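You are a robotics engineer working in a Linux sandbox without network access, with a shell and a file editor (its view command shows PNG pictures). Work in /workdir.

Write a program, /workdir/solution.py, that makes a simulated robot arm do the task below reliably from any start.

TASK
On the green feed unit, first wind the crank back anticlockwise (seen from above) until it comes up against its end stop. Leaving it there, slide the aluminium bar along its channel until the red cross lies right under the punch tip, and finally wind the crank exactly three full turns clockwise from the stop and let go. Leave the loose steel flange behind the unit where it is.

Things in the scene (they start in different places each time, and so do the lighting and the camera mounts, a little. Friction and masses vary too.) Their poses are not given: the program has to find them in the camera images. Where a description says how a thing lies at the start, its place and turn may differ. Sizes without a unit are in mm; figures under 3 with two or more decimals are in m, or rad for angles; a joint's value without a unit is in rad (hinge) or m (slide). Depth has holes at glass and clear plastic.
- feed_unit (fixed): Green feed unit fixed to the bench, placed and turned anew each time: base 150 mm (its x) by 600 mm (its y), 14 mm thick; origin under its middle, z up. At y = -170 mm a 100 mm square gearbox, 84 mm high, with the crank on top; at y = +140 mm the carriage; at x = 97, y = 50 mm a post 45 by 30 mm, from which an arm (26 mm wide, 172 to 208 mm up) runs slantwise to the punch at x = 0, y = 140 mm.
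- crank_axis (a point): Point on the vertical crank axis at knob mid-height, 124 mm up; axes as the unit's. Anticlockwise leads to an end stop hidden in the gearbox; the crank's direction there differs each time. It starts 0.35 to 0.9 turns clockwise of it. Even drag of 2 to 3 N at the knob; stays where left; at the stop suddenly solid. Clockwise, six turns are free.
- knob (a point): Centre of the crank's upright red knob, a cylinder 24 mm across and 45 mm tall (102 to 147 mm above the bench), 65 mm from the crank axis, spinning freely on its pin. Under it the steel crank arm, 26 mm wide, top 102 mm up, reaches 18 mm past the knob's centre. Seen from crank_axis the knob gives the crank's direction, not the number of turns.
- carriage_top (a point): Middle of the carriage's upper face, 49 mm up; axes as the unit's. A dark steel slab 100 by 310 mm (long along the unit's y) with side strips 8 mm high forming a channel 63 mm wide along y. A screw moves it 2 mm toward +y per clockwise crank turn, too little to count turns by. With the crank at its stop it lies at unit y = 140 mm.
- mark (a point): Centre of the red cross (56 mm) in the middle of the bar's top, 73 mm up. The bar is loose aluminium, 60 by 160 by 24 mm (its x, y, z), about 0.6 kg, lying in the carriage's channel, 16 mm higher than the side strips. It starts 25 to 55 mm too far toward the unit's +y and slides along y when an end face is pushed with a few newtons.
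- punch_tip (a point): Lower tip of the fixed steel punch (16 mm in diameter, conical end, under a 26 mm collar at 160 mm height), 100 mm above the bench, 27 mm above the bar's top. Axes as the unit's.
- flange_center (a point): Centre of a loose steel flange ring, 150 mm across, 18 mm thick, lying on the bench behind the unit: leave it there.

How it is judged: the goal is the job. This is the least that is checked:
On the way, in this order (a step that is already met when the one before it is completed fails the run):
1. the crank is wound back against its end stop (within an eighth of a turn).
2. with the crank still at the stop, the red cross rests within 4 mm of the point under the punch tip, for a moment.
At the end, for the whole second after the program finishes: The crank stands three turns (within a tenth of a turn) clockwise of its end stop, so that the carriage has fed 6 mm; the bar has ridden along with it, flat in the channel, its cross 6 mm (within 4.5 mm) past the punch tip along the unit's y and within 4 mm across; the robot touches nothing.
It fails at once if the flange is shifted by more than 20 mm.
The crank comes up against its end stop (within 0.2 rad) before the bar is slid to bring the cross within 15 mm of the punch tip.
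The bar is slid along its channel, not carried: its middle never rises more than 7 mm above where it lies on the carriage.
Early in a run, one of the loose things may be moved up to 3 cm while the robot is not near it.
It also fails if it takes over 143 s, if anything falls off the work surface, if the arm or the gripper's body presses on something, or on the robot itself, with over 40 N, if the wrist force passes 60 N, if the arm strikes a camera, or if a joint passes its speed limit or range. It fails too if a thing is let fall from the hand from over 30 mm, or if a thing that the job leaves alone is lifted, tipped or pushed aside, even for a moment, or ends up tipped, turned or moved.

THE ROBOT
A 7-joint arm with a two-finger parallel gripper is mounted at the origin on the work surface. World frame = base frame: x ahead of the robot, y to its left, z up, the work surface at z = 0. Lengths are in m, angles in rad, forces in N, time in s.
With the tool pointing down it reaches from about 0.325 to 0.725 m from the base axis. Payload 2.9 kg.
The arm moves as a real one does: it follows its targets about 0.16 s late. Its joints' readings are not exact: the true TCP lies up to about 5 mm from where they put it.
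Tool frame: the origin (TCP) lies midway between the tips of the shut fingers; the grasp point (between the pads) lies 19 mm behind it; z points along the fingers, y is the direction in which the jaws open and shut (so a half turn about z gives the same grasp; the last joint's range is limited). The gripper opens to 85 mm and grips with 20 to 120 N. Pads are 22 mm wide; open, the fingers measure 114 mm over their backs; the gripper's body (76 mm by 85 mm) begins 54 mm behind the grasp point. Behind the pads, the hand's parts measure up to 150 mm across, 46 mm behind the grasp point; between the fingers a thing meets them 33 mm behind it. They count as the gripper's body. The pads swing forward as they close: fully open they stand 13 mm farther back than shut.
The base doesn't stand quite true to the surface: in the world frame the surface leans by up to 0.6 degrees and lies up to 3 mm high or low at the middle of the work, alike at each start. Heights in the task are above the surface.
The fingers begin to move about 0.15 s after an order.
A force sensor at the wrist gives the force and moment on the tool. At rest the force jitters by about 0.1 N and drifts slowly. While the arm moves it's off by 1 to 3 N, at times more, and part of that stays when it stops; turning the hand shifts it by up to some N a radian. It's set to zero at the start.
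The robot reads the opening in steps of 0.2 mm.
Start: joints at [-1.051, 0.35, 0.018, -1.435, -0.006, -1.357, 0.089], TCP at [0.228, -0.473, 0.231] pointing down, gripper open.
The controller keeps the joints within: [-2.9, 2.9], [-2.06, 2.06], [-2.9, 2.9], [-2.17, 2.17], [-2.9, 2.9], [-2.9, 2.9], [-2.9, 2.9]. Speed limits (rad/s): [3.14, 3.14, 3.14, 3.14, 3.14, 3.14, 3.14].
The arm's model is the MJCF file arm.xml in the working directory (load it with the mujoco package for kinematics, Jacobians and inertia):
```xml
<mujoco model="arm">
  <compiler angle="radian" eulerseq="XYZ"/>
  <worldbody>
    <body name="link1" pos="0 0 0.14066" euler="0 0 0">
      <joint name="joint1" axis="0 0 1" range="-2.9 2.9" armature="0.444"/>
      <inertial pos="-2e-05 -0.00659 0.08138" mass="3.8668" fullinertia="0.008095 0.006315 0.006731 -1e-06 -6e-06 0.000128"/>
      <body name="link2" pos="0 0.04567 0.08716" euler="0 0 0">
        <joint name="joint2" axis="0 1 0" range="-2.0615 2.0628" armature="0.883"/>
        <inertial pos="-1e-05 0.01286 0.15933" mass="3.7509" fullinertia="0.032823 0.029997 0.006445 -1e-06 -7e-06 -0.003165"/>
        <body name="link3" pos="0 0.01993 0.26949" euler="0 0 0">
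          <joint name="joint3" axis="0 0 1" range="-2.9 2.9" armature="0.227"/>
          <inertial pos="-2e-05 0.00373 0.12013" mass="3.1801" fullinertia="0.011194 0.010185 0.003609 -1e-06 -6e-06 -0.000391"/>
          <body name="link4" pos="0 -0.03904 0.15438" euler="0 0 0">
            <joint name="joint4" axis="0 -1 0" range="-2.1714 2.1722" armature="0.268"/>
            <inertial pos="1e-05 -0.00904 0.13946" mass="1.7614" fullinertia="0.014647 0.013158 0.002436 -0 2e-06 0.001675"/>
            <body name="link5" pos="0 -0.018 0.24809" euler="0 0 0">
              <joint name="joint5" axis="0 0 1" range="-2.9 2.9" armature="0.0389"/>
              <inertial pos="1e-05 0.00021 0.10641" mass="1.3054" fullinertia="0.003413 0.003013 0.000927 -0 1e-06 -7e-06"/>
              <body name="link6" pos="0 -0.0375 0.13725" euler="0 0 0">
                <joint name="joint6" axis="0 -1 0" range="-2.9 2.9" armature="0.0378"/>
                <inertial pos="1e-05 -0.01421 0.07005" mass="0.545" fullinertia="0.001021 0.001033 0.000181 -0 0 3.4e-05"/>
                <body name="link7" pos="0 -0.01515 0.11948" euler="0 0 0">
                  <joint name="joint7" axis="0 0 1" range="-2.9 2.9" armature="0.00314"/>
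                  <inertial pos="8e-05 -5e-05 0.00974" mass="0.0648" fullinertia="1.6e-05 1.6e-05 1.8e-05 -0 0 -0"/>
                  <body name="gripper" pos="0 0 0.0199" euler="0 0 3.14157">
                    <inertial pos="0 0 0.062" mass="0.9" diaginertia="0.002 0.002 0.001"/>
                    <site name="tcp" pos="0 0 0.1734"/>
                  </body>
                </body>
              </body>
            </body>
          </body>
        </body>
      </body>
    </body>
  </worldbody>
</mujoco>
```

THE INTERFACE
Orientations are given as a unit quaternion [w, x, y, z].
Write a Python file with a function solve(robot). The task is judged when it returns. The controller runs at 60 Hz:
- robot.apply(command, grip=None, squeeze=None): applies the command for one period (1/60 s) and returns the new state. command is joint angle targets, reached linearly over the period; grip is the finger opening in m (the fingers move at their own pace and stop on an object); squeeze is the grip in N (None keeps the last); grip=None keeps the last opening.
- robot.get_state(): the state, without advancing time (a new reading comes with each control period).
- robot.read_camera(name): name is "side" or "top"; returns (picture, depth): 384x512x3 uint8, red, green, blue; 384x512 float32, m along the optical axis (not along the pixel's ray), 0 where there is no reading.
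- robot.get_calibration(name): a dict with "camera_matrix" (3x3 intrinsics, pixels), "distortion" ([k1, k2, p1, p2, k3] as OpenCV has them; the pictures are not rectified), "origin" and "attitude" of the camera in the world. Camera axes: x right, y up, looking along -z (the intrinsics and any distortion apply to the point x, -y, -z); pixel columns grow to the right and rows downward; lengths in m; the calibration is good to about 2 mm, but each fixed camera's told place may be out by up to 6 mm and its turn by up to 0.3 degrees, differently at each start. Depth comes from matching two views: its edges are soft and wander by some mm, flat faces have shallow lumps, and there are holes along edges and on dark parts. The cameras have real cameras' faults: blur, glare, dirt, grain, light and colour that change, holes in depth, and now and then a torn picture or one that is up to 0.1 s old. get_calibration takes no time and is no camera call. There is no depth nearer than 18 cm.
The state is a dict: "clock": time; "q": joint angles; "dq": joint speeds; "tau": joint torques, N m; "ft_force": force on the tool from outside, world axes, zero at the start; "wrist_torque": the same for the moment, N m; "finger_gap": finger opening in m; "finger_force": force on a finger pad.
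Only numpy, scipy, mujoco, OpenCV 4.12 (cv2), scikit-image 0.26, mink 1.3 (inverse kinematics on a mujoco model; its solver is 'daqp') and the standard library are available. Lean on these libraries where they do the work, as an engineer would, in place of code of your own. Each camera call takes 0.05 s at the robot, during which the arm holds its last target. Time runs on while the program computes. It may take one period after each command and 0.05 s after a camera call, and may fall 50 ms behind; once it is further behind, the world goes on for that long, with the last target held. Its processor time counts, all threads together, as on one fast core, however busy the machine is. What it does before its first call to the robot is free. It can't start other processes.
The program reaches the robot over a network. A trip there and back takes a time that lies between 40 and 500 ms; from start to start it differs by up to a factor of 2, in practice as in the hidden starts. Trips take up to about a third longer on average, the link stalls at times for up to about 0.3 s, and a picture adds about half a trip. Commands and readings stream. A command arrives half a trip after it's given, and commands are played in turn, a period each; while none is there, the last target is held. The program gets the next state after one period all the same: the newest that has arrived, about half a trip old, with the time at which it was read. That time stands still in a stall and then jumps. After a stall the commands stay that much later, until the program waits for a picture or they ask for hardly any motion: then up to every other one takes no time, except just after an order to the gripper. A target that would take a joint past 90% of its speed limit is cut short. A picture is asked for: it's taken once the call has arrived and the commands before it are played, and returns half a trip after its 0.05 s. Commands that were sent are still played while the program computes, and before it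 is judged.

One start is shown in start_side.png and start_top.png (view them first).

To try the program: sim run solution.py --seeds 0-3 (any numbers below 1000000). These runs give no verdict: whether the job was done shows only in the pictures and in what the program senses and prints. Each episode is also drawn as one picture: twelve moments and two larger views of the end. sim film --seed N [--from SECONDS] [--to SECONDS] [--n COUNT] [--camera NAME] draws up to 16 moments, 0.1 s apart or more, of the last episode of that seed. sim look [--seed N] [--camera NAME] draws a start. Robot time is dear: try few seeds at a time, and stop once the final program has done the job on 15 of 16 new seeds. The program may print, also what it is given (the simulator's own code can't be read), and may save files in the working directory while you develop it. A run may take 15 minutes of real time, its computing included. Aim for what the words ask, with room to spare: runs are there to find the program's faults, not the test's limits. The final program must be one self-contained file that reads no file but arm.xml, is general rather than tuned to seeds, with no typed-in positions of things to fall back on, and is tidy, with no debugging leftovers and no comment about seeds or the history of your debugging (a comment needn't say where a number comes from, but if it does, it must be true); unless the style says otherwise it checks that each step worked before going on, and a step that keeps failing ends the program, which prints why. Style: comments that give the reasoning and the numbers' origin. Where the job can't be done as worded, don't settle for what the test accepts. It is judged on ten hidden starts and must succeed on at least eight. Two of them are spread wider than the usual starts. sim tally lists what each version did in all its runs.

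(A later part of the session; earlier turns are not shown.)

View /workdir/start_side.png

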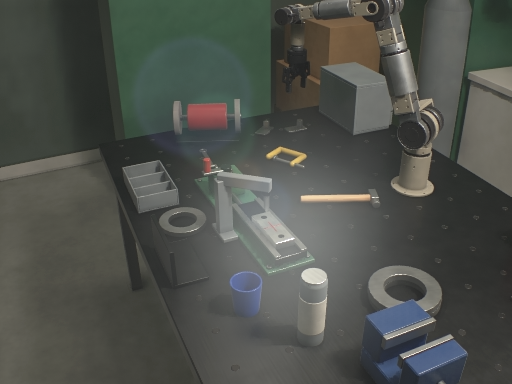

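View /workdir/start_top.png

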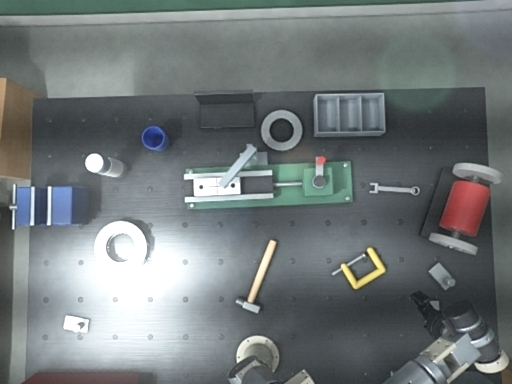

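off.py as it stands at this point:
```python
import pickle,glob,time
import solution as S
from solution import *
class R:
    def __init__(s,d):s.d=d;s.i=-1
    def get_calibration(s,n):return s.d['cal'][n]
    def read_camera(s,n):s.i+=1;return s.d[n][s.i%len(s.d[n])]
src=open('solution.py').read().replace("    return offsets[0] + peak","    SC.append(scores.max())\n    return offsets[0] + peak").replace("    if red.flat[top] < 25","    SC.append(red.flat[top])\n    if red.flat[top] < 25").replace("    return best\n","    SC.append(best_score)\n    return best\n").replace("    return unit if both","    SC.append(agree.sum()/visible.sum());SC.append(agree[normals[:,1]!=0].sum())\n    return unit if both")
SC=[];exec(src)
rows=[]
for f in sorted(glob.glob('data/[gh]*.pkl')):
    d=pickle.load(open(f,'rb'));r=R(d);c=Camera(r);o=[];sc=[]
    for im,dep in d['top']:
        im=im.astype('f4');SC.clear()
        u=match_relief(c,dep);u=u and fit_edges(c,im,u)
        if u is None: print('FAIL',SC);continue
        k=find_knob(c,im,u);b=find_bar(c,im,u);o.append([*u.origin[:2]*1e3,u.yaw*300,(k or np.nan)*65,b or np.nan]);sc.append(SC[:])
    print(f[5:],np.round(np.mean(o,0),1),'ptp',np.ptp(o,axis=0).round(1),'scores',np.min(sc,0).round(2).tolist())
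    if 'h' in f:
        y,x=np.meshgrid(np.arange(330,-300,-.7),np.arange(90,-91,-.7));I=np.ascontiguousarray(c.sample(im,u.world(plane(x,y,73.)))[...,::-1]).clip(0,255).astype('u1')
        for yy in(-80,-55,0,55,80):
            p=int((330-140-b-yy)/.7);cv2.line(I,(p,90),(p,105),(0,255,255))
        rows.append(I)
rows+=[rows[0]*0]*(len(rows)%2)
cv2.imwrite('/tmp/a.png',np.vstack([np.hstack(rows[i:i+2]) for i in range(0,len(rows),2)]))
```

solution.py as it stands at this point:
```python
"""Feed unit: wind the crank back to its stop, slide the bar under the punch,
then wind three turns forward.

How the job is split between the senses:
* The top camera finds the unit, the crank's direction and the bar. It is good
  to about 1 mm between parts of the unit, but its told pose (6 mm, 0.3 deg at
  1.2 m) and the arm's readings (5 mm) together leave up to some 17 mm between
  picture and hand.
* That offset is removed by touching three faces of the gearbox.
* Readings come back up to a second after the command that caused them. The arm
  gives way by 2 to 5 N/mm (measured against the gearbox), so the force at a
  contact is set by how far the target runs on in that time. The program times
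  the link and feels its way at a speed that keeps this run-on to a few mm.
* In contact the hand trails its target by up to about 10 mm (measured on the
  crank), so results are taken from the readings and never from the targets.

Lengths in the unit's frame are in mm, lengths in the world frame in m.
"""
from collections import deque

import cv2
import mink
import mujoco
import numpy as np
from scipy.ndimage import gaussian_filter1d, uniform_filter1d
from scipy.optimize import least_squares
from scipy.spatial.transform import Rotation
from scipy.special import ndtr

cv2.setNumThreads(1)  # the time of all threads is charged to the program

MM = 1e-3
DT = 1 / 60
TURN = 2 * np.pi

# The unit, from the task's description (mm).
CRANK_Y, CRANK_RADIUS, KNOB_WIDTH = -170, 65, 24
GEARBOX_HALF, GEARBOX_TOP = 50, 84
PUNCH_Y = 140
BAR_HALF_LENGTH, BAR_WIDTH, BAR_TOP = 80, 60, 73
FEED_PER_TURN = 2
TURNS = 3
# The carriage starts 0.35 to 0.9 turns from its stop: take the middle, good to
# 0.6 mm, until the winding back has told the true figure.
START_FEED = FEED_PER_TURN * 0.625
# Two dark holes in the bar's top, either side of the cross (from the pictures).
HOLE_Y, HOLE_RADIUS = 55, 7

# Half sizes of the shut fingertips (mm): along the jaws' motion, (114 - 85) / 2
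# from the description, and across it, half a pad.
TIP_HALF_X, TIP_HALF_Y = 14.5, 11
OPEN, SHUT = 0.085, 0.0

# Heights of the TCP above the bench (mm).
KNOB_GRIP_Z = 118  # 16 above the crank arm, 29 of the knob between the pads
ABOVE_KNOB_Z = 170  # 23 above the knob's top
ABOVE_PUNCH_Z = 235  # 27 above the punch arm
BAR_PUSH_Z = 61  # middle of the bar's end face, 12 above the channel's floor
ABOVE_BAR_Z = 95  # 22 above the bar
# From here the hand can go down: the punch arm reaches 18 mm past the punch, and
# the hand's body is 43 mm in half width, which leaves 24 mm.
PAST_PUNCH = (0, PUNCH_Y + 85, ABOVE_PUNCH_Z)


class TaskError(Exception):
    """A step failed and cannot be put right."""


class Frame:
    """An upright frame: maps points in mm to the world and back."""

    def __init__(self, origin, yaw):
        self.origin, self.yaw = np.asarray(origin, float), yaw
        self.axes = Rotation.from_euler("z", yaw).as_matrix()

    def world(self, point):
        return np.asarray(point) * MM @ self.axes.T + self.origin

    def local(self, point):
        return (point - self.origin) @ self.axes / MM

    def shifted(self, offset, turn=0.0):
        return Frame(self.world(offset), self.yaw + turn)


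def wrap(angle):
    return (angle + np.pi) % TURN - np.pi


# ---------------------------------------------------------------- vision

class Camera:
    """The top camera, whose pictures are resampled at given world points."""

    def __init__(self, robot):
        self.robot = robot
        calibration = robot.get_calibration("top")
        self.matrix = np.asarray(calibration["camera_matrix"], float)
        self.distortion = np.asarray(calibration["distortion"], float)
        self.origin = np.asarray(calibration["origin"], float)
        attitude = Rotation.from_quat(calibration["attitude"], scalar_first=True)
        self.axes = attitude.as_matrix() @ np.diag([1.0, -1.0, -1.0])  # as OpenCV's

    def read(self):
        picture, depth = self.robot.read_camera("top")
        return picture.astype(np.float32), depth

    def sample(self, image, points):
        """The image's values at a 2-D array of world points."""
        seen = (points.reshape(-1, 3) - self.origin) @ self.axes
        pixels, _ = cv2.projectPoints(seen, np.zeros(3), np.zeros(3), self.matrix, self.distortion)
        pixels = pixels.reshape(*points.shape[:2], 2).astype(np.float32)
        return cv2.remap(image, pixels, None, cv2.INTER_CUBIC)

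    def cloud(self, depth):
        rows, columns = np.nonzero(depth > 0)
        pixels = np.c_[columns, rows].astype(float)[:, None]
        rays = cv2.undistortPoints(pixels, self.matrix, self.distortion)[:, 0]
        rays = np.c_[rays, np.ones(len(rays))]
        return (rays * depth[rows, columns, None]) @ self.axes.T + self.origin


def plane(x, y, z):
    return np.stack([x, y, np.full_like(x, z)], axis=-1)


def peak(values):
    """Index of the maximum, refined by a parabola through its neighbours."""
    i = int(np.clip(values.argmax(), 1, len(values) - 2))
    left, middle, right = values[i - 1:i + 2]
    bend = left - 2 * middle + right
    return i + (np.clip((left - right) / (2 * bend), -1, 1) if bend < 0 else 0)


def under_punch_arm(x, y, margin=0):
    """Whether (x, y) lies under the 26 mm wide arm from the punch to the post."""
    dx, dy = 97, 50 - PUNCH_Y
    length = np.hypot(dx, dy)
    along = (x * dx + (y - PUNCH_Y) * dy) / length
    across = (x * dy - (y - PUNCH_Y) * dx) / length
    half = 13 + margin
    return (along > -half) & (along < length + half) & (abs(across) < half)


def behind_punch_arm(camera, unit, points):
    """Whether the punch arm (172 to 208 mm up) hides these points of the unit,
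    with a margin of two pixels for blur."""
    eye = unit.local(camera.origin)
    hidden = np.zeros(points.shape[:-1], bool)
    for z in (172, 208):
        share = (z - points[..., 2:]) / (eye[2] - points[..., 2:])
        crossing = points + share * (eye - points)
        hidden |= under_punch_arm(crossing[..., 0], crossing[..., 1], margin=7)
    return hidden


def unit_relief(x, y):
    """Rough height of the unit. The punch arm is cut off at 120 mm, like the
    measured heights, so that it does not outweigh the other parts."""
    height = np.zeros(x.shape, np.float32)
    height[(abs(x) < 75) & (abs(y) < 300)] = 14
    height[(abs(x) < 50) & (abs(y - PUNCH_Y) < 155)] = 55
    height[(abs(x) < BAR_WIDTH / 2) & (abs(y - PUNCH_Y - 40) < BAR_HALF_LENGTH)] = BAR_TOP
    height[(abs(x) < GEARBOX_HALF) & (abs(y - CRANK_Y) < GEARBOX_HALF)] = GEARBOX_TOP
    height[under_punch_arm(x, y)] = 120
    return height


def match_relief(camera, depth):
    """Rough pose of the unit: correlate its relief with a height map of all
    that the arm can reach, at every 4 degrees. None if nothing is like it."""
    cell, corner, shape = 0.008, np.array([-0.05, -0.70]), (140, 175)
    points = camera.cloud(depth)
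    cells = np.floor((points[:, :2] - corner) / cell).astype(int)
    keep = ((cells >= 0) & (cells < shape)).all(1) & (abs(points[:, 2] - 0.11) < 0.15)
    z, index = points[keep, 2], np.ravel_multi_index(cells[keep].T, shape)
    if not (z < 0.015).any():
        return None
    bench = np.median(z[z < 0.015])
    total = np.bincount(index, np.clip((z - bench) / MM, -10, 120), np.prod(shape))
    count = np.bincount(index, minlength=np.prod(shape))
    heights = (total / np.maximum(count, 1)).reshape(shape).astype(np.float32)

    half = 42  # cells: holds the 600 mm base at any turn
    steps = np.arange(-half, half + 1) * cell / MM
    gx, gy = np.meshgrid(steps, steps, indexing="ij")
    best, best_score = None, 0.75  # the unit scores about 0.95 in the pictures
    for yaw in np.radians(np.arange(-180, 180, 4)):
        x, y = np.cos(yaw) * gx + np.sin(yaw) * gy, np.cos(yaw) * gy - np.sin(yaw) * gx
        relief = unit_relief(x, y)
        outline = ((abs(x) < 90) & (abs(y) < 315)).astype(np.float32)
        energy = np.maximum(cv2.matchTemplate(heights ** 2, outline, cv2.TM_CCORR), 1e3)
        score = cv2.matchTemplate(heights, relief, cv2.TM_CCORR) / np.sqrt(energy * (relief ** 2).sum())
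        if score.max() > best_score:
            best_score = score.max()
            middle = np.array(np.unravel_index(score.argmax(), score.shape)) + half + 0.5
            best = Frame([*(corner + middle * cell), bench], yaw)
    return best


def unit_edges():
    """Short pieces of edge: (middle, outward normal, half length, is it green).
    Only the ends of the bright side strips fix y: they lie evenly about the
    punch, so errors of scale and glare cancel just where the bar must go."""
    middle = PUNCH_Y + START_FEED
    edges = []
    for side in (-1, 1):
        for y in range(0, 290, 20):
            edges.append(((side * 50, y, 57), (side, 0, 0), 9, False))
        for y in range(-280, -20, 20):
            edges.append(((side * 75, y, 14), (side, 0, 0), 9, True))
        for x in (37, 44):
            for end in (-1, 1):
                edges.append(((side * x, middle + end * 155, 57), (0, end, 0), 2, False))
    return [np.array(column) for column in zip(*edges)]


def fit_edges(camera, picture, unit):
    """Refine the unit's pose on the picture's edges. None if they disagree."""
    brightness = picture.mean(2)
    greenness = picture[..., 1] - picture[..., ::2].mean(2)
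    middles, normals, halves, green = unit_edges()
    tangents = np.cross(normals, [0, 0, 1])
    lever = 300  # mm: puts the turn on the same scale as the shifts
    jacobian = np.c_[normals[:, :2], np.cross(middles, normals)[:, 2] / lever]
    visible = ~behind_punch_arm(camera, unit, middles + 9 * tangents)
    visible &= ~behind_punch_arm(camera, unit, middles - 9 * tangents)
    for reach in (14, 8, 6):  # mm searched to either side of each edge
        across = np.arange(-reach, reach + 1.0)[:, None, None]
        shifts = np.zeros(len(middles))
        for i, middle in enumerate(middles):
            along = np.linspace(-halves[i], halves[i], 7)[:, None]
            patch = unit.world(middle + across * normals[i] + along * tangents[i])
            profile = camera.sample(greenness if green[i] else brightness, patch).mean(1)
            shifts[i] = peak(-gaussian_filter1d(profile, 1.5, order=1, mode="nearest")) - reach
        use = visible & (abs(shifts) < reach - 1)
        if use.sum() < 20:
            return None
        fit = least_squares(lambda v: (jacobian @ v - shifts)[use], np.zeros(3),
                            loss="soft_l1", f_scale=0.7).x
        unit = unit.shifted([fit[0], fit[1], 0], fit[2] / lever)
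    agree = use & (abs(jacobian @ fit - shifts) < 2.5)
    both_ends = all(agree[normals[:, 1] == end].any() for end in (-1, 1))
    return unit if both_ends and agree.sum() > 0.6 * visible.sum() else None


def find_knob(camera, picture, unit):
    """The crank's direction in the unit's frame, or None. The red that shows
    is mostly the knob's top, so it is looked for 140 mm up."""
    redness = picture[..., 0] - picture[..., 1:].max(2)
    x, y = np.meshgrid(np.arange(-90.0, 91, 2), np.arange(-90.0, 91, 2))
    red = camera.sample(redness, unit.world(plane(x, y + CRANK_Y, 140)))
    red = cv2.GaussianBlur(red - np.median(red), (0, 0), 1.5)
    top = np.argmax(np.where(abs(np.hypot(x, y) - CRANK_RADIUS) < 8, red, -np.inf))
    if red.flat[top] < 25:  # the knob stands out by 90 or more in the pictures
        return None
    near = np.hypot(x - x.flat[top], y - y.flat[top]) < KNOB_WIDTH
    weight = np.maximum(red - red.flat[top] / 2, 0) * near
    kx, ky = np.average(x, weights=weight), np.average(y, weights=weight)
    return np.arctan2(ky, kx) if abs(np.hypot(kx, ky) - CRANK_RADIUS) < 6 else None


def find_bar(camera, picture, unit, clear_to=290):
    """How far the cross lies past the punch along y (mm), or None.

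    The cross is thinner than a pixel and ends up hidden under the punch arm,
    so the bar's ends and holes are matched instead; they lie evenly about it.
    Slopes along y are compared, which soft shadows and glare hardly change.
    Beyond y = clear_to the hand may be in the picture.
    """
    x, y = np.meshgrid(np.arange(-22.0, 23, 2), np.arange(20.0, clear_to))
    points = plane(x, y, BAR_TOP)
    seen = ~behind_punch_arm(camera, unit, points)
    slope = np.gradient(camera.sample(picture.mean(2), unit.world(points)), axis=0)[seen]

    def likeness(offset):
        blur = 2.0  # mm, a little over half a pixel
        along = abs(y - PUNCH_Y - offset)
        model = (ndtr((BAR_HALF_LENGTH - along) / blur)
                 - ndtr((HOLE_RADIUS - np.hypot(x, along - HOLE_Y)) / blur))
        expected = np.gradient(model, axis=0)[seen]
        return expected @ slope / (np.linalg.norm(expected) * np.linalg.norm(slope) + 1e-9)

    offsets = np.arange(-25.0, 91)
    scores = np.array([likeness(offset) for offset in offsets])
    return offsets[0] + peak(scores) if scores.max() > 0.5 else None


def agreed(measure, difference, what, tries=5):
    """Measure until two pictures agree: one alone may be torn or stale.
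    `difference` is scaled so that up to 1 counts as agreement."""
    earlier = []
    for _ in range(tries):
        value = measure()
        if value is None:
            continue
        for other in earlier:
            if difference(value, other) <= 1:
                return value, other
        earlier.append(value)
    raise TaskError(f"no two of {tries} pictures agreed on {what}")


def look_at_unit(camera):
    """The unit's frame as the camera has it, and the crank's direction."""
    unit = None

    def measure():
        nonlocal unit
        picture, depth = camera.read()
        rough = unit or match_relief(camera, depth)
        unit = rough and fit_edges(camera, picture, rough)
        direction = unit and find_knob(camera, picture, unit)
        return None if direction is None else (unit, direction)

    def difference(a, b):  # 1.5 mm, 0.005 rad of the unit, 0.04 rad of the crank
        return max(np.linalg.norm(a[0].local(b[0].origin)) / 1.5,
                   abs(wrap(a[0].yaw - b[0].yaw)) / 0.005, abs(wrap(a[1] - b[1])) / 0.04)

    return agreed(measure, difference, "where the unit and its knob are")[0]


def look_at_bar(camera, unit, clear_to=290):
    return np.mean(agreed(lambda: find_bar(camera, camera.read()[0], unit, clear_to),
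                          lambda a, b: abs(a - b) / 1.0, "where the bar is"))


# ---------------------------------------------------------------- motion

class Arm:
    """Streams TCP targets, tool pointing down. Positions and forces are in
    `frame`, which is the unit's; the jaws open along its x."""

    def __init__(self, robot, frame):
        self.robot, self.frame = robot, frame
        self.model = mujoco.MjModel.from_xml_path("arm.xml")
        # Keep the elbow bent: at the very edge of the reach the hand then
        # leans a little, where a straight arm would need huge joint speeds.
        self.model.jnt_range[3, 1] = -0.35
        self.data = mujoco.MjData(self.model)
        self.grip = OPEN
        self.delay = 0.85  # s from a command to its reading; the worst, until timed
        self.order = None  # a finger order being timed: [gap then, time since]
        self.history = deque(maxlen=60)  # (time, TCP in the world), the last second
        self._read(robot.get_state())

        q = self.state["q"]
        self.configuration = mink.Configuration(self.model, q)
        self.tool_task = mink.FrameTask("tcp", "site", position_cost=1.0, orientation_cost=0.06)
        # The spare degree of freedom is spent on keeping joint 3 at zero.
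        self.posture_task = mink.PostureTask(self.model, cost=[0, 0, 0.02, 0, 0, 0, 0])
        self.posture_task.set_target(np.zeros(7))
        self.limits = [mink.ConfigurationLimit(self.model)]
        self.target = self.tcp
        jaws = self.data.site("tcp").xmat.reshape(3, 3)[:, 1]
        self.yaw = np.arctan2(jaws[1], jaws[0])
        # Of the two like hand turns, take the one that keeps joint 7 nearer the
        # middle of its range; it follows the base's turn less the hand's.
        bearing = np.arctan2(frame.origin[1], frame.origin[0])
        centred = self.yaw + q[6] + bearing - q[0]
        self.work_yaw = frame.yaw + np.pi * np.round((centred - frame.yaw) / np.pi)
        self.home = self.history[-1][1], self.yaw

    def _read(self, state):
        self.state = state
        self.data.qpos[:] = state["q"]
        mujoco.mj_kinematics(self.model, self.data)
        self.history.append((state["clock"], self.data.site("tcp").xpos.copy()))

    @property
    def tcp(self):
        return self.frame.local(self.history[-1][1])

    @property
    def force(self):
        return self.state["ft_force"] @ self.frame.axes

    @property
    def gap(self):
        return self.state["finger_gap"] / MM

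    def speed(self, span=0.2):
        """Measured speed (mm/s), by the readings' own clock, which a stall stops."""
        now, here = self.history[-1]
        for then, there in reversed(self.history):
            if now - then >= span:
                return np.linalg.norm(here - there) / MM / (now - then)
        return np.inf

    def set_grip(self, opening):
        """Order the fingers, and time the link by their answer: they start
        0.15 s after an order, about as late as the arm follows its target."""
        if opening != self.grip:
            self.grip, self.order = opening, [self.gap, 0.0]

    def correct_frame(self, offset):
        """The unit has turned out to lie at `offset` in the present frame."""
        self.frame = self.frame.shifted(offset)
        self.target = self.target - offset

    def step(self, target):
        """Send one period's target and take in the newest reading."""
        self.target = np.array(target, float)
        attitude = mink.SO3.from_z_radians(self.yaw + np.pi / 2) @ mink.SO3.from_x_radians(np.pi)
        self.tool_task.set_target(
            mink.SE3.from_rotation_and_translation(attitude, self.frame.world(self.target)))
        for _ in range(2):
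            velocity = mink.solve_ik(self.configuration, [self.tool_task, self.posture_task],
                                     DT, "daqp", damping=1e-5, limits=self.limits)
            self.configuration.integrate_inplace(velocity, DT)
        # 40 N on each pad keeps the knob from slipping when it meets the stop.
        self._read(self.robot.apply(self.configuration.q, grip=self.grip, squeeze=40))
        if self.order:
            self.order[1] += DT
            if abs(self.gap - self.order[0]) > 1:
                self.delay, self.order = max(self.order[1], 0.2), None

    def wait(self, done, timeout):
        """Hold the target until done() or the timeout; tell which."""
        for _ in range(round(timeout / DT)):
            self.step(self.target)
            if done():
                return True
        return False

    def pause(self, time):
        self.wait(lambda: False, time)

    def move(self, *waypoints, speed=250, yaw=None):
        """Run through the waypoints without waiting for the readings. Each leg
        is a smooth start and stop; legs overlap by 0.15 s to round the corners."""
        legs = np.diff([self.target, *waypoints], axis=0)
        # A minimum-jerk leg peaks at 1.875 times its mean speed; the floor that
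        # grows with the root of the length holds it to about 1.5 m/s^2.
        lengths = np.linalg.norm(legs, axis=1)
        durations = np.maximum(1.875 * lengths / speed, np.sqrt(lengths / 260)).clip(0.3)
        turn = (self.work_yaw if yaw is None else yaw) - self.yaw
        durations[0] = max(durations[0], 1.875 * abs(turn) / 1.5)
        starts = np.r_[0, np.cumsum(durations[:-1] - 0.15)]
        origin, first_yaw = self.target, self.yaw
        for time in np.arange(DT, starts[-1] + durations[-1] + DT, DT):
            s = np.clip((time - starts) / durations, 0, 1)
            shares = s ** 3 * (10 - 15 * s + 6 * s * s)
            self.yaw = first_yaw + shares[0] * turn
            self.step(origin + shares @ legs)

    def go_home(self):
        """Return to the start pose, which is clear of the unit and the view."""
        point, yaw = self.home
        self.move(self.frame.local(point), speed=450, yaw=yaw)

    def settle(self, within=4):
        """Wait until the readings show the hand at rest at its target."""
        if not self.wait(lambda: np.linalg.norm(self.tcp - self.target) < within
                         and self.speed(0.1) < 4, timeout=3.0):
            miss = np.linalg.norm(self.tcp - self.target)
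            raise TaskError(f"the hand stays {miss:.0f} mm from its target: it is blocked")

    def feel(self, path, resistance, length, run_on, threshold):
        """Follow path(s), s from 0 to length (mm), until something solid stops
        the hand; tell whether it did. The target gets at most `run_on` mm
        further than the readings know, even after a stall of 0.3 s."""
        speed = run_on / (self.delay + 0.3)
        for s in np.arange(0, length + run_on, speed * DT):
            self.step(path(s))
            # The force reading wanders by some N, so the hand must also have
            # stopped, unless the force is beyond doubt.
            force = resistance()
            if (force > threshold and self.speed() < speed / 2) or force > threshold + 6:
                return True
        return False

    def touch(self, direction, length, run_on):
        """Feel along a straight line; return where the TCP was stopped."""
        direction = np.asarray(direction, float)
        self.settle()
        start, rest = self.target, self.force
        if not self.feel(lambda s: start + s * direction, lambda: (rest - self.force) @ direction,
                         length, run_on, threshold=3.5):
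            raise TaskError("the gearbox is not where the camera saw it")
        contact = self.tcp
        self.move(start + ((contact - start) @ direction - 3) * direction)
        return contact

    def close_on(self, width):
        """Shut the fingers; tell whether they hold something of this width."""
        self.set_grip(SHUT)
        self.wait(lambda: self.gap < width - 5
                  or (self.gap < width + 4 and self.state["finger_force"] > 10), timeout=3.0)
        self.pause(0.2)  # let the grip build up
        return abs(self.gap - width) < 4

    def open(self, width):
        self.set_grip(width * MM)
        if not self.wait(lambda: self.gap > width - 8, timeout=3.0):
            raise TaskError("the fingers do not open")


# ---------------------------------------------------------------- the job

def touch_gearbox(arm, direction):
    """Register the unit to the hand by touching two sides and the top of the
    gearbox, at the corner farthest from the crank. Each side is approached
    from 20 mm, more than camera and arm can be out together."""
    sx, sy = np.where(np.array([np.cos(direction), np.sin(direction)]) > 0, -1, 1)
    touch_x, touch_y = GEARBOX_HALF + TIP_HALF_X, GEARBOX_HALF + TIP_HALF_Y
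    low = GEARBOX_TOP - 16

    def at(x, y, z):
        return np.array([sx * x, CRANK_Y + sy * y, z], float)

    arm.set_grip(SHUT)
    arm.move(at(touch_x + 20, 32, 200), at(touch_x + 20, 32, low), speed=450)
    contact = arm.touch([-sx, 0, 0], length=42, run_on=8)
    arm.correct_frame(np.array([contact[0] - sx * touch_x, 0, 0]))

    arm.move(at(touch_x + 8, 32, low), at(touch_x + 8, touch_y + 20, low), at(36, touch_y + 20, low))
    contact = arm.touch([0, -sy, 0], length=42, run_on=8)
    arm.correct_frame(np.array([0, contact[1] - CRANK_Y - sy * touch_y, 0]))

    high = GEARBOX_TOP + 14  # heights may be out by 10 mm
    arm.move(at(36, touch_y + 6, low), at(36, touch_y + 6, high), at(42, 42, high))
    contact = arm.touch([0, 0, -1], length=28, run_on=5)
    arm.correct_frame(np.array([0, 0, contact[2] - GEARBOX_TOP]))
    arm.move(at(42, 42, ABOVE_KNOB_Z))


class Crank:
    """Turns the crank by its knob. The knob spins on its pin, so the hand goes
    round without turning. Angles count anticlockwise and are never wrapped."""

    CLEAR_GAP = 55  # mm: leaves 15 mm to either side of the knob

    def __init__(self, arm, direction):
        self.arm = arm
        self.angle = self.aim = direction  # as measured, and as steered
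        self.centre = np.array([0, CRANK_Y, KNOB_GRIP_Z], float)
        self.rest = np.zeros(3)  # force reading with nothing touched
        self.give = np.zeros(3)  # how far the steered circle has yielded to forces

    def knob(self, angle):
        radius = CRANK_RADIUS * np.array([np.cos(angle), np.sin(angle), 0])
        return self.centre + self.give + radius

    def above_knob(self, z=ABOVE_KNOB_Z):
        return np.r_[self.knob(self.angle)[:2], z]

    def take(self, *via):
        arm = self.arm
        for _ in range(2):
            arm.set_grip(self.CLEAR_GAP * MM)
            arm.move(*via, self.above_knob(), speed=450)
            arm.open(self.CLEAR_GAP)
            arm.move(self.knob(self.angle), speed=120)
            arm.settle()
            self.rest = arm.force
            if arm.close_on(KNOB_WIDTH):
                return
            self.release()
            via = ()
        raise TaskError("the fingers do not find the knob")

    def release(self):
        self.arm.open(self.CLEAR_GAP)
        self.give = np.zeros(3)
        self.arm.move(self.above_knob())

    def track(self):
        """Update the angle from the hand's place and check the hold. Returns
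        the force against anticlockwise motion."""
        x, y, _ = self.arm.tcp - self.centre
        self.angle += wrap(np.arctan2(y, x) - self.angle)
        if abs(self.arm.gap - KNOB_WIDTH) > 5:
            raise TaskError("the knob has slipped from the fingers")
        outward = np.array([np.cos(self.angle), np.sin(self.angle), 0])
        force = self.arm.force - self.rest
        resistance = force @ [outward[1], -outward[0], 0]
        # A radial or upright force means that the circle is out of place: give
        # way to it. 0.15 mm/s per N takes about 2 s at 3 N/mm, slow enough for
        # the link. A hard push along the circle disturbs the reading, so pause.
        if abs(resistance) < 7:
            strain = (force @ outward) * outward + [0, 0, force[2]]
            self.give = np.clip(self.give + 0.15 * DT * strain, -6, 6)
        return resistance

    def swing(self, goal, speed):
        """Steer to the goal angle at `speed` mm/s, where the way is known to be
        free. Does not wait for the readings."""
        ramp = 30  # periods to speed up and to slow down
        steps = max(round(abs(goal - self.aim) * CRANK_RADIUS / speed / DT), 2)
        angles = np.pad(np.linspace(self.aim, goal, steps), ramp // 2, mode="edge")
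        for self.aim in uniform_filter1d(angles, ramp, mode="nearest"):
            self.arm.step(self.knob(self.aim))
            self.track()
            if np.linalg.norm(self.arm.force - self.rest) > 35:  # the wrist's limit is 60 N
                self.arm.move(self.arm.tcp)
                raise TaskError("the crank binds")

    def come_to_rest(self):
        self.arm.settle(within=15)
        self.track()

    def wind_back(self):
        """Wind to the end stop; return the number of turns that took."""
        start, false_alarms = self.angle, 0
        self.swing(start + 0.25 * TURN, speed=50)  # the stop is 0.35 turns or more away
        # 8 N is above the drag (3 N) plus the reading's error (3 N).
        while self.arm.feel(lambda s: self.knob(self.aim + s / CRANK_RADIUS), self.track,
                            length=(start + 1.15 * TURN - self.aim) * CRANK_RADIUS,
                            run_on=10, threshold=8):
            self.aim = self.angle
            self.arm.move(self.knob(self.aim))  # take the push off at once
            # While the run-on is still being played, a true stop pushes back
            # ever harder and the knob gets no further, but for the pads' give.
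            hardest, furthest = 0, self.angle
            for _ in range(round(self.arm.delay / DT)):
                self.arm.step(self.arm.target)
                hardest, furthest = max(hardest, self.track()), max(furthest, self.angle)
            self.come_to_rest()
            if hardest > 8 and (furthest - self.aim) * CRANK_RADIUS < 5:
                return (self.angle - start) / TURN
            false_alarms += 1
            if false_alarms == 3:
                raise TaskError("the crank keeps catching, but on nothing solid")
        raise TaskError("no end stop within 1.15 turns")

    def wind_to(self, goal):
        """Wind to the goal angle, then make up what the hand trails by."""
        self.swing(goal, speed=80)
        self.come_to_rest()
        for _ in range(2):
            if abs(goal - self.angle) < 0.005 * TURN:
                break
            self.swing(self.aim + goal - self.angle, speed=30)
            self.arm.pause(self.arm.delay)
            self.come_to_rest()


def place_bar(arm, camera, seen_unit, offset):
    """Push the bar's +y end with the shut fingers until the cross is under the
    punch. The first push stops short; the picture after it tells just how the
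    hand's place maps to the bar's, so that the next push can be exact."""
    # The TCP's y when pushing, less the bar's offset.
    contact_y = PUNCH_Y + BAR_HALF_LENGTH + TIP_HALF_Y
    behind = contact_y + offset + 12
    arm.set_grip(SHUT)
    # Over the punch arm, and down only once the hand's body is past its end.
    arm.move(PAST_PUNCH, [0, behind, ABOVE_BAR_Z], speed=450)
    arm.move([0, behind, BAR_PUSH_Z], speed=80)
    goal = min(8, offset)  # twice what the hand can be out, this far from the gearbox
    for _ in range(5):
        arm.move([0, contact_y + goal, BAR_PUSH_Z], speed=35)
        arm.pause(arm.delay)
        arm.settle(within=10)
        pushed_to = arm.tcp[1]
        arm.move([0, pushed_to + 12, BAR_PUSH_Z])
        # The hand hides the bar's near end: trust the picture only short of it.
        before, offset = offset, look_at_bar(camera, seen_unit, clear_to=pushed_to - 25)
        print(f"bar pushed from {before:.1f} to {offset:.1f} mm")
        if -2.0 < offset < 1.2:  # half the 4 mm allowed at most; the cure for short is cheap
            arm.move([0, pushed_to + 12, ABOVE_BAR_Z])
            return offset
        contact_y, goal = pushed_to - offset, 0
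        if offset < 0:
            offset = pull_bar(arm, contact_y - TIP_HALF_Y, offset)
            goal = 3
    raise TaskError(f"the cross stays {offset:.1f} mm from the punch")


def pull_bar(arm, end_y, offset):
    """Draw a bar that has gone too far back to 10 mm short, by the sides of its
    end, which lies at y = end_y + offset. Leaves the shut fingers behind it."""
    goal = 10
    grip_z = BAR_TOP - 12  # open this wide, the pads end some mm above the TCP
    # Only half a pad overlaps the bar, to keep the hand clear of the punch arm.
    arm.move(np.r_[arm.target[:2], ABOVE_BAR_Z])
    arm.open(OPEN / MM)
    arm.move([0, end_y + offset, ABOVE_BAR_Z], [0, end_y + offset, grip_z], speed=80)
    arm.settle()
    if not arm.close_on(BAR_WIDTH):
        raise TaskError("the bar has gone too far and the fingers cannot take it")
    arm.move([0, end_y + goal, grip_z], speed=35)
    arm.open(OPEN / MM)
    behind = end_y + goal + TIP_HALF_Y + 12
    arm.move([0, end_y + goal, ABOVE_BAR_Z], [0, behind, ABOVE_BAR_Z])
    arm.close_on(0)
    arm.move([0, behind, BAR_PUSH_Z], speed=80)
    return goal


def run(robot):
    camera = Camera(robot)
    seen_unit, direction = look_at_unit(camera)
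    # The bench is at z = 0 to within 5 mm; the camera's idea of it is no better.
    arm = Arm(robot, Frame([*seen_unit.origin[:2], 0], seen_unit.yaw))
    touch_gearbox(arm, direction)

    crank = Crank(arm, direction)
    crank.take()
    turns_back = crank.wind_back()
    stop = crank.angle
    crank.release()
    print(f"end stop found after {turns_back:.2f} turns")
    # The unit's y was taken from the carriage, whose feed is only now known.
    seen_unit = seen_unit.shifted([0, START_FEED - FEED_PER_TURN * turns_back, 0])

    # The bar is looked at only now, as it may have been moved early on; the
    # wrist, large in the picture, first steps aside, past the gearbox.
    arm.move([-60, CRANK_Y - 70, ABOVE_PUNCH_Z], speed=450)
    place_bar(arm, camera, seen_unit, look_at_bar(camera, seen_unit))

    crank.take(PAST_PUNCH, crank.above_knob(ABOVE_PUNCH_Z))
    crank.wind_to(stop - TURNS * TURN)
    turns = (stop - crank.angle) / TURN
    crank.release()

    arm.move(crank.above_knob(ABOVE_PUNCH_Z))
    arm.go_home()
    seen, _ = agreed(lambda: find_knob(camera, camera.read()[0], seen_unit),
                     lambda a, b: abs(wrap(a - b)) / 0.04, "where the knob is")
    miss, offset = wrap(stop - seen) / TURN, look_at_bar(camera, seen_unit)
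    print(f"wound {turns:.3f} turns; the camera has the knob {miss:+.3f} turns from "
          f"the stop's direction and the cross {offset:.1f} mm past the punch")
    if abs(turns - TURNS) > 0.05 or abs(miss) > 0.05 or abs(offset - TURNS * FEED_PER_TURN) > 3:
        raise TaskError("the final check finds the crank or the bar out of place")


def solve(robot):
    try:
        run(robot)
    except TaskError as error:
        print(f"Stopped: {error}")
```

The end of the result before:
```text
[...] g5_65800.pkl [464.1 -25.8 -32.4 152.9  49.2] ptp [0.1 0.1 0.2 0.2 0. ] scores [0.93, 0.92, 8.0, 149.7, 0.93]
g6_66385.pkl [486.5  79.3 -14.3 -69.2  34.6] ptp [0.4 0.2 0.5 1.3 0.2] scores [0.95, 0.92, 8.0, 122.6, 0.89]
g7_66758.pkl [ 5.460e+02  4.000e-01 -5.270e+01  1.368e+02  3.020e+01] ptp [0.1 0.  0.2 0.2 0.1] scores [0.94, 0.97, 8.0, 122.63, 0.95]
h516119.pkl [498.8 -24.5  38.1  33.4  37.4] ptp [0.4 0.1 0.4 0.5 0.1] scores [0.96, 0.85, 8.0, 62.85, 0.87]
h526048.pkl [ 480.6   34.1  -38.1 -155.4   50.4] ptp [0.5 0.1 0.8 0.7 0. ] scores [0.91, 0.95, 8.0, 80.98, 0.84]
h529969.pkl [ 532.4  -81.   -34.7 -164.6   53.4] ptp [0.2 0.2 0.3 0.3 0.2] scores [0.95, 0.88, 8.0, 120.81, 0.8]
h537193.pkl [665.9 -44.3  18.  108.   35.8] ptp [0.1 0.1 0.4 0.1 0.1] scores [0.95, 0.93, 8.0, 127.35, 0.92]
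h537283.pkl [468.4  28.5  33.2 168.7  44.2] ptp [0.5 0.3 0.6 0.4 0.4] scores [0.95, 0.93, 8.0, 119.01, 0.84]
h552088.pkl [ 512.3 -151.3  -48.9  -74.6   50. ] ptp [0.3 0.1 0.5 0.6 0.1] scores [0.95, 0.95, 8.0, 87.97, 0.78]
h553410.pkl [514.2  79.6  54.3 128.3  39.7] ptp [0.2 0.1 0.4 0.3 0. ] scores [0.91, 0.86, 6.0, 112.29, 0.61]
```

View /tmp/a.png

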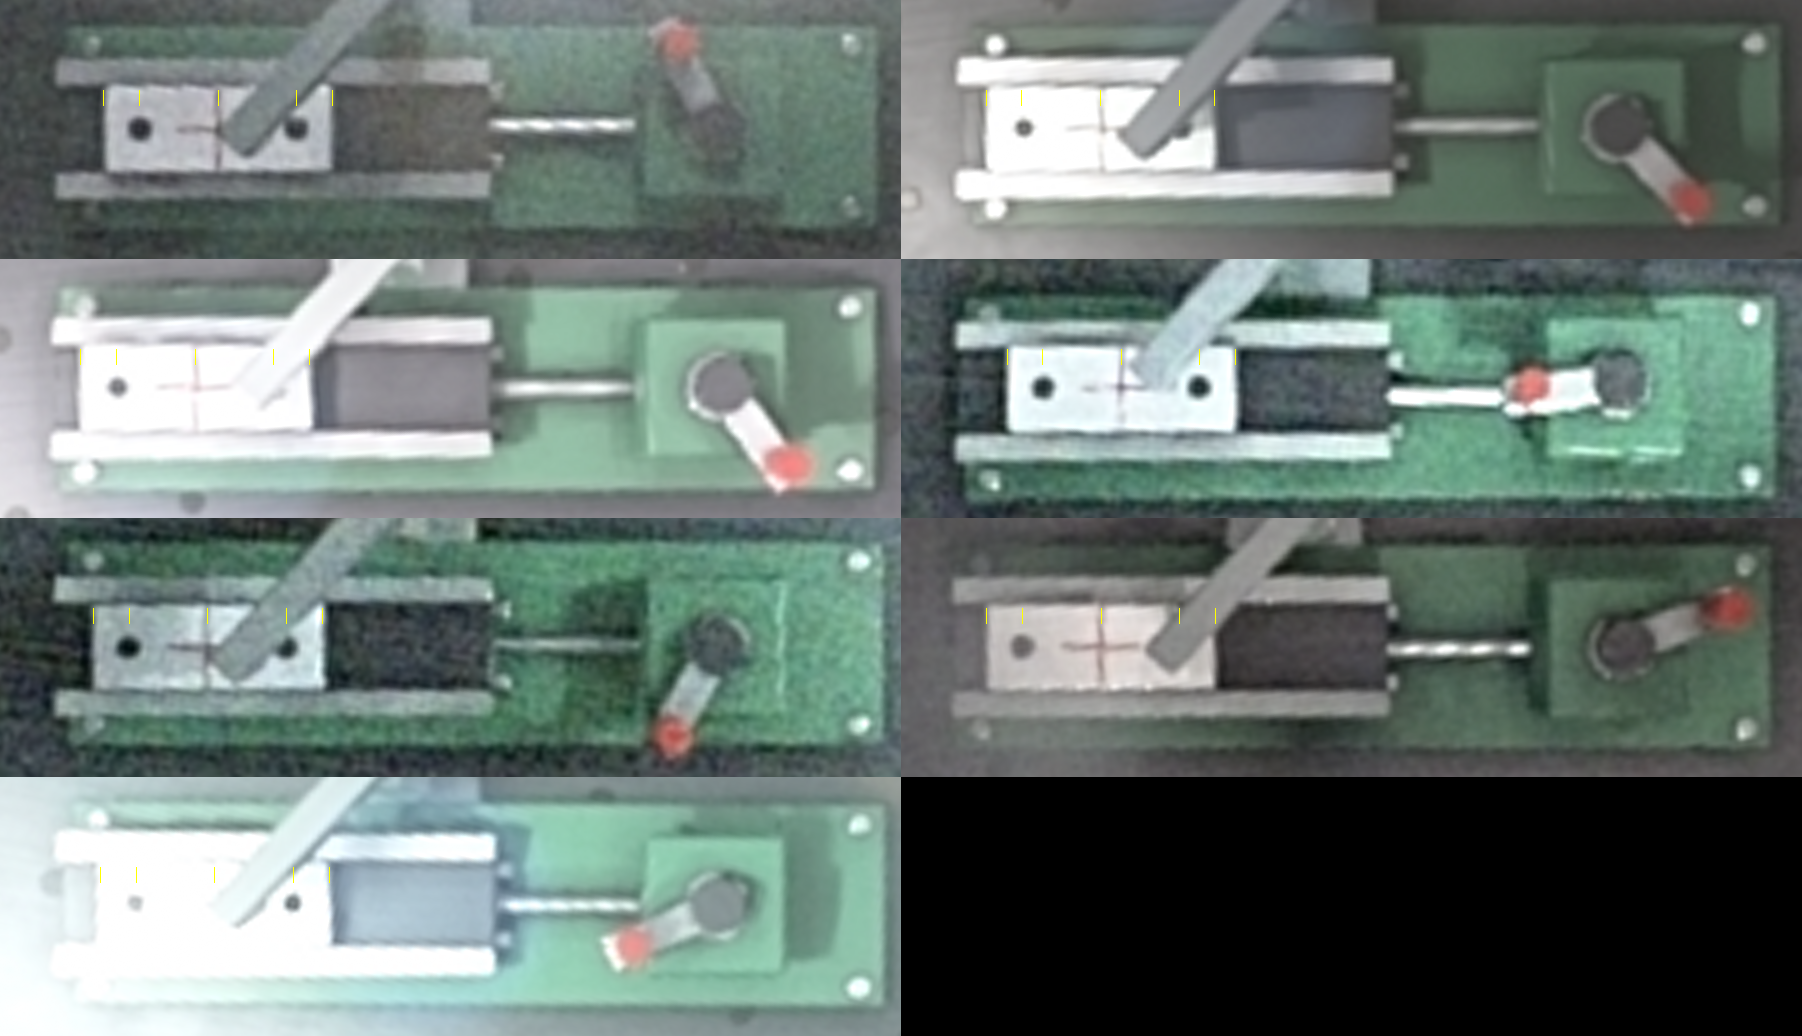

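```bash
cd /workdir; cat > ed.py <<'E'
s=open('solution.py').read()
def rep(a,b):
    global s
    assert s.count(a)==1,(s.count(a),a); s=s.replace(a,b)
def between(a,b,new):
    global s
    i=s.index(a); j=s.index(b,i); s=s[:i]+new+s[j:]
# vision
rep("        shifts = np.zeros(len(middles))\n","        shifts, contrast = np.zeros((2, len(middles)))\n")
rep('''            shifts[i] = peak(-gaussian_filter1d(profile, 1.5, order=1, mode="nearest")) - reach
        use = visible & (abs(shifts) < reach - 1)
''','''            fall = -gaussian_filter1d(profile, 1.5, order=1, mode="nearest")
            shifts[i], contrast[i] = peak(fall) - reach, fall.max()
        # Under one grey level per mm, glare has washed the edge out.
        use = visible & (abs(shifts) < reach - 1) & (contrast > 1)
''')
between("    both_ends =","\n\n\ndef find_knob",'''    ends = agree[normals[:, 1] != 0].sum()
    return unit if ends >= 3 and agree.sum() > 0.5 * visible.sum() else None''')
rep("the unit scores about 0.95 in the pictures","the unit scores 0.9 or more in the pictures")
rep("stands out by 90 or more","stands out by 60 or more")
rep("    return offsets[0] + peak(scores) if scores.max() > 0.5 else None","    # The bar scores about 0.9 in the pictures, and 0.6 in strong glare.\n    return offsets[0] + peak(scores) if scores.max() > 0.4 else None")
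# hand attitude
rep('''"""Streams TCP targets, tool pointing down. Positions and forces are in
    `frame`, which is the unit's; the jaws open along its x."""''','''"""Streams TCP targets. Positions and forces are in `frame`, the unit's."""''')
between('''        jaws = self.data.site("tcp")''',"    def _read",'''        self.attitude = mink.SO3.from_matrix(self.data.site("tcp").xmat.reshape(3, 3))
        self.home = self.history[-1][1], self.attitude
        # Joint 7 follows the base's turn less the hand's: it is at zero when the
        # jaws point this far round from the hand's bearing.
        jaws = self.attitude.as_matrix()[:, 1]
        self.neutral_jaws = np.arctan2(jaws[1], jaws[0]) + q[6] - q[0]

''')
rep('''    def set_grip(''','''    def pointing_down(self, jaws, near):
        """The attitude with the jaws at this angle in the unit's frame. Of the
        two like ones, that which keeps joint 7 more central at the point `near`."""
        x, y, _ = self.frame.world(near)
        yaw = self.frame.yaw + jaws
        yaw += np.pi * np.round((np.arctan2(y, x) + self.neutral_jaws - yaw) / np.pi)
        return mink.SO3.from_z_radians(yaw + np.pi / 2) @ mink.SO3.from_x_radians(np.pi)

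    def set_grip(''')
between("        attitude = mink.SO3.from_z_radians(self.yaw","        for _ in range(2):\n            velocity",'''        self.tool_task.set_target(
            mink.SE3.from_rotation_and_translation(self.attitude, self.frame.world(self.target)))
''')
rep("speed=250, yaw=None):","speed=250, attitude=None):")
rep('''is a smooth start and stop; legs overlap by 0.15 s to round the corners."""''','''is a smooth start and stop; legs overlap by 0.15 s to round the corners.
        The hand takes up the new attitude on the first leg."""''')
rep('''        turn = (self.work_yaw if yaw is None else yaw) - self.yaw
        durations[0] = max(durations[0], 1.875 * abs(turn) / 1.5)
''','''        turn = np.zeros(3) if attitude is None else attitude.minus(self.attitude)
        durations[0] = max(durations[0], 1.875 * np.linalg.norm(turn) / 1.5)  # rad/s, half the limit
''')
rep("origin, first_yaw = self.target, self.yaw","origin, first_attitude = self.target, self.attitude")
rep("self.yaw = first_yaw + shares[0] * turn","self.attitude = first_attitude.plus(shares[0] * turn)")
rep('''        point, yaw = self.home
        self.move(self.frame.local(point), speed=450, yaw=yaw)''','''        point, attitude = self.home
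        self.move(self.frame.local(point), speed=FAST, attitude=attitude)''')
rep("TIP_HALF_X, TIP_HALF_Y = 14.5, 11","TIP_HALF_THICKNESS, TIP_HALF_WIDTH = 14.5, 11")
rep("OPEN, SHUT = 0.085, 0.0\n","OPEN, SHUT = 85, 0\n\nFAST = 450  # mm/s in free space: the joints stay well within their speed limits\n")
s=s.replace("speed=450","speed=FAST").replace("OPEN / MM","OPEN").replace("set_grip(width * MM)","set_grip(width)").replace("self.CLEAR_GAP * MM","self.CLEAR_GAP").replace("grip=self.grip,","grip=self.grip * MM,")
between("def touch_gearbox","    CLEAR_GAP",'''class Crank:
    """Turns the crank by its knob. The knob spins on its pin, so the hand goes
    round without turning. Angles count anticlockwise and are never wrapped."""

''')
between("        self.centre = np.array([0, CRANK_Y","        self.rest = np.zeros",'''        axis = np.array([0, CRANK_Y, KNOB_GRIP_Z], float)
        # The jaws open along y, so that the hand can lean about y with its pads
        # still upright. It does so only where the far side of the circle is
        # beyond 0.74 m, at which the elbow is nearly straight; the wrist is
        # 0.313 m above the TCP (arm.xml). Positive lean: fingertips toward +x.
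        place = arm.frame.world(axis)[:2]
        distance = np.linalg.norm(place)
        lack = max(distance + CRANK_RADIUS * MM - 0.74, 0)
        outward = place @ arm.frame.axes[:2, 0] / distance
        self.lean = np.clip(lack / 0.313 / outward, -0.25, 0.25)
        self.attitude = (mink.SO3.exp(-self.lean * arm.frame.axes[:, 1])
                         @ arm.pointing_down(np.pi / 2, axis))
        # Centre the pads on the held part of the knob, about 15 mm above the TCP.
        self.centre = axis + [15 * np.tan(self.lean), 0, 0]
''')
rep('''    def take(self, *via):
''','''    def touch_gearbox(self):
        """Register the unit to the hand by touching two sides and the top of the
        gearbox, at the corner farthest from the knob. Each side is approached
        from 20 mm, more than camera and arm can be out together."""
        arm = self.arm
        sx, sy = np.where(np.array([np.cos(self.angle), np.sin(self.angle)]) > 0, -1, 1)
        overlap = 16  # of fingers and gearbox, as heights may be out by 10 mm
        low, high = GEARBOX_TOP - overlap, GEARBOX_TOP + 14
        # Fingers that lean over the gearbox meet its upper edge first.
        touch_x = GEARBOX_HALF + TIP_HALF_WIDTH + overlap * max(sx * np.tan(self.lean), 0)
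        touch_y = GEARBOX_HALF + TIP_HALF_THICKNESS
        touch_z = GEARBOX_TOP + TIP_HALF_WIDTH * abs(np.sin(self.lean))

        def at(x, y, z):
            return np.array([sx * x, CRANK_Y + sy * y, z], float)

        arm.set_grip(SHUT)
        arm.move(at(touch_x + 20, 32, 200), at(touch_x + 20, 32, low),
                 speed=FAST, attitude=self.attitude)
        contact = arm.touch([-sx, 0, 0], length=42, run_on=8)
        arm.correct_frame((contact - at(touch_x, 0, 0)) * [1, 0, 0])

        arm.move(at(touch_x + 10, 32, low), at(touch_x + 10, touch_y + 20, low),
                 at(36, touch_y + 20, low))
        contact = arm.touch([0, -sy, 0], length=42, run_on=8)
        arm.correct_frame((contact - at(0, touch_y, 0)) * [0, 1, 0])

        arm.move(at(36, touch_y + 8, low), at(36, touch_y + 8, high), at(40, 42, high))
        contact = arm.touch([0, 0, -1], length=28, run_on=5)  # the arm is stiffest this way
        arm.correct_frame((contact - at(0, 0, touch_z)) * [0, 0, 1])
        arm.move(at(40, 42, ABOVE_KNOB_Z))

    def take(self):
''')
rep("arm.move(*via, self.above_knob(), speed=FAST)","arm.move(self.above_knob())")
rep("            via = ()\n","")
rep('''    touch_gearbox(arm, direction)

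    crank = Crank(arm, direction)
''','''    crank = Crank(arm, direction)
    crank.touch_gearbox()

''')
rep("    crank.take(PAST_PUNCH, crank.above_knob(ABOVE_PUNCH_Z))\n",'''    arm.set_grip(Crank.CLEAR_GAP)
    arm.move(PAST_PUNCH, speed=FAST)
    arm.move(crank.above_knob(ABOVE_PUNCH_Z), speed=FAST, attitude=crank.attitude)
    crank.take()
''')
s=s.replace("TIP_HALF_Y","TIP_HALF_WIDTH")
rep('''    # Over the punch arm, and down only once the hand's body is past its end.
    arm.move(PAST_PUNCH, [0, behind, ABOVE_BAR_Z], speed=FAST)''','''    # With the jaws across the channel, the hand's narrow side faces the punch.
    arm.move(PAST_PUNCH, [0, behind, ABOVE_BAR_Z],
             speed=FAST, attitude=arm.pointing_down(0, PAST_PUNCH))''')
open('solution.py','w').write(s)
E
python ed.py; sed -i 's/.replace("    return unit if both"/.replace("    return unit if ends"/; s/\\n    return unit if both"/\\n    return unit if ends"/' off.py; python off.py; cat solution.py wrap.py > t.py; sim run t.py --seeds 120 & sim run t.py --seeds 116 & sim run t.py --seeds 144; wait
```

```text
g0_49697.pkl [468.   33.9   9.5 -74.2  30. ] ptp [0.3 0.1 0.7 0.7 0.1] scores [0.93, 0.92, 8.0, 134.15, 0.91]
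g1_49710.pkl [549.8  77.4 -59.2 -61.6  46.5] ptp [0.5 0.2 0.9 1.  0.1] scores [0.94, 0.87, 8.0, 118.09, 0.89]
g2_50139.pkl [510.4 -10.4 -49.4  64.1  26.4] ptp [0.3 0.1 0.4 0.4 0.3] scores [0.95, 0.95, 8.0, 117.42, 0.85]
g3_51756.pkl [ 526.9  -60.    53.5 -161.9   37. ] ptp [0.3 0.  0.5 0.5 0.1] scores [0.95, 0.95, 8.0, 130.83, 0.91]
g4_65306.pkl [605.6  13.4 -27.6 -46.7  26.3] ptp [0.4 0.1 0.8 0.6 0.1] scores [0.95, 0.9, 8.0, 137.27, 0.86]
g5_65800.pkl [464.2 -25.8 -32.3 153.   49.2] ptp [0.1 0.1 0.2 0.1 0. ] scores [0.93, 0.92, 8.0, 149.78, 0.93]
g6_66385.pkl [486.5  79.3 -14.4 -69.1  34.6] ptp [0.4 0.2 0.4 1.2 0.2] scores [0.95, 0.92, 8.0, 122.56, 0.89]
g7_66758.pkl [ 5.460e+02  4.000e-01 -5.280e+01  1.367e+02  3.020e+01] ptp [0.2 0.1 0.2 0.2 0.1] scores [0.94, 0.97, 8.0, 122.63, 0.95]
h516119.pkl [498.8 -24.5  38.1  33.4  37.4] ptp [0.3 0.1 0.4 0.4 0.1] scores [0.96, 0.62, 8.0, 62.83, 0.87]
h526048.pkl [ 480.7   34.1  -37.9 -155.6   50.4] ptp [0.4 0.1 0.6 0.6 0. ] scores [0.91, 0.77, 8.0, 80.98, 0.84]
h529969.pkl [ 532.5  -81.   -34.6 -164.7   53.5] ptp [0.3 0.2 0.3 0.5 0.2] scores [0.95, 0.88, 8.0, 120.87, 0.8]
h537193.pkl [665.9 -44.3  18.  108.   35.8] ptp [0.  0.1 0.3 0.1 0.1] scores [0.95, 0.93, 8.0, 127.35, 0.92]
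h537283.pkl [468.3  28.5  33.1 168.6  44.2] ptp [0.5 0.3 0.6 0.4 0.3] scores [0.95, 0.92, 8.0, 119.01, 0.84]
h552088.pkl [ 512.2 -151.3  -48.9  -74.5   50. ] ptp [0.6 0.1 1.1 1.3 0.1] scores [0.95, 0.87, 8.0, 87.95, 0.78]
h553410.pkl [514.3  79.6  54.1 128.3  39.7] ptp [0.3 0.1 0.4 0.3 0. ] scores [0.91, 0.85, 6.0, 112.3, 0.61]
seed 144: ran (75.34 s, 0.32 s of it while the program computed)
  peaks (forces smoothed over 0.04 s; joint_speed as a share of its limit): {'wrist_N': 28.97, 'joint_speed': 0.29}
  printed:
       [touch] t 2.9-7.9 Fmax 14.0 [ -54.76 -138.1    68.  ]
       [touch] t 8.8-12.7 Fmax 11.0 [ -35.79 -100.19   68.  ]
       [touch] t 13.4-17.5 Fmax 15.2 [ -40.01 -128.05   86.42]
       [take] t 18.2-21.6 Fmax 3.7 
       [wind_back] t 21.7-30.4 Fmax 23.2 0.39
       [release] t 30.4-31.7 Fmax 10.0 
    end stop found after 0.39 turns
    bar pushed from 48.8 to 8.7 mm
    bar pushed from 8.7 to 0.0 mm
       [place_bar] t 33.8-45.7 Fmax 4.5 0.03
       [take] t 48.5-51.6 Fmax 7.5 
       [wind_to] t 51.6-68.2 Fmax 27.6 
       [release] t 68.2-69.3 Fmax 7.6 
    wound 2.999 turns; the camera has the knob +0.003 turns from the stop's direction and the cross 5.9 mm past the punch
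    data/r_552088.pkl unit [ 0.512 -0.151  0.   ] -0.162 touch offset [6.2 5.3 2.4] qmax [1.04 0.72 0.   1.77 0.01 1.43 1.2 ]
seed 144 drawn, picture: /workdir/pics/film_19_144.png
1 run
seed 116: ran (89.0 s, 0.33 s of it while the program computed)
  peaks (forces smoothed over 0.04 s; joint_speed as a share of its limit): {'wrist_N': 30.84, 'joint_speed': 0.3}
  printed:
       [touch] t 4.2-8.6 Fmax 12.5 [  63.05 -202.18   68.11]
       [touch] t 9.4-14.3 Fmax 8.8 [  36.   -236.51   68.11]
       [touch] t 15.1-19.5 Fmax 11.6 [  40.02 -211.98   85.54]
       [take] t 20.1-23.6 Fmax 12.6 
       [wind_back] t 23.6-43.3 Fmax 21.8 0.68
       [release] t 43.3-44.5 Fmax 16.6 
    end stop found after 0.68 turns
    bar pushed from 38.4 to 9.7 mm
    bar pushed from 9.7 to 0.7 mm
       [place_bar] t 46.7-58.3 Fmax 4.2 0.71
       [take] t 60.9-64.0 Fmax 4.1 
       [wind_to] t 64.0-80.6 Fmax 32.7 
       [release] t 80.6-81.8 Fmax 9.0 
    wound 2.998 turns; the camera has the knob -0.004 turns from the stop's direction and the cross 5.8 mm past the punch
    data/r_553410.pkl unit [0.514 0.08  0.   ] 0.181 touch offset [ 2.  -2.   1.5] qmax [1.04 0.77 0.   1.72 0.01 1.48 1.11]
seed 116 drawn, picture: /workdir/pics/film_21_116.png
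1 run
seed 120: ran (91.21 s, 0.35 s of it while the program computed)
  peaks (forces smoothed over 0.04 s; joint_speed as a share of its limit): {'wrist_N': 23.9, 'joint_speed': 0.42}
  printed:
       [touch] t 4.3-8.7 Fmax 15.2 [  63.99 -201.93   68.14]
       [touch] t 9.6-15.4 Fmax 10.3 [  35.97 -222.59   68.12]
       [touch] t 16.2-20.5 Fmax 10.0 [  40.05 -212.02   86.32]
       [take] t 21.1-24.6 Fmax 7.0 
       [wind_back] t 24.6-45.1 Fmax 14.4 0.66
       [release] t 45.1-46.4 Fmax 7.2 
    end stop found after 0.66 turns
    bar pushed from 34.7 to 10.7 mm
    bar pushed from 10.7 to 0.1 mm
       [place_bar] t 48.6-60.2 Fmax 3.7 0.09
       [take] t 62.9-66.0 Fmax 3.0 
       [wind_to] t 66.0-82.9 Fmax 16.8 
       [release] t 82.9-84.0 Fmax 4.2 
    wound 3.003 turns; the camera has the knob -0.004 turns from the stop's direction and the cross 6.0 mm past the punch
    data/r_537193.pkl unit [ 0.666 -0.044  0.   ] 0.059 touch offset [ 1.1 11.9  1. ] qmax [1.04 1.16 0.03 1.43 0.05 1.69 1.28]
seed 120 drawn, picture: /workdir/pics/film_20_120.png
1 run
```

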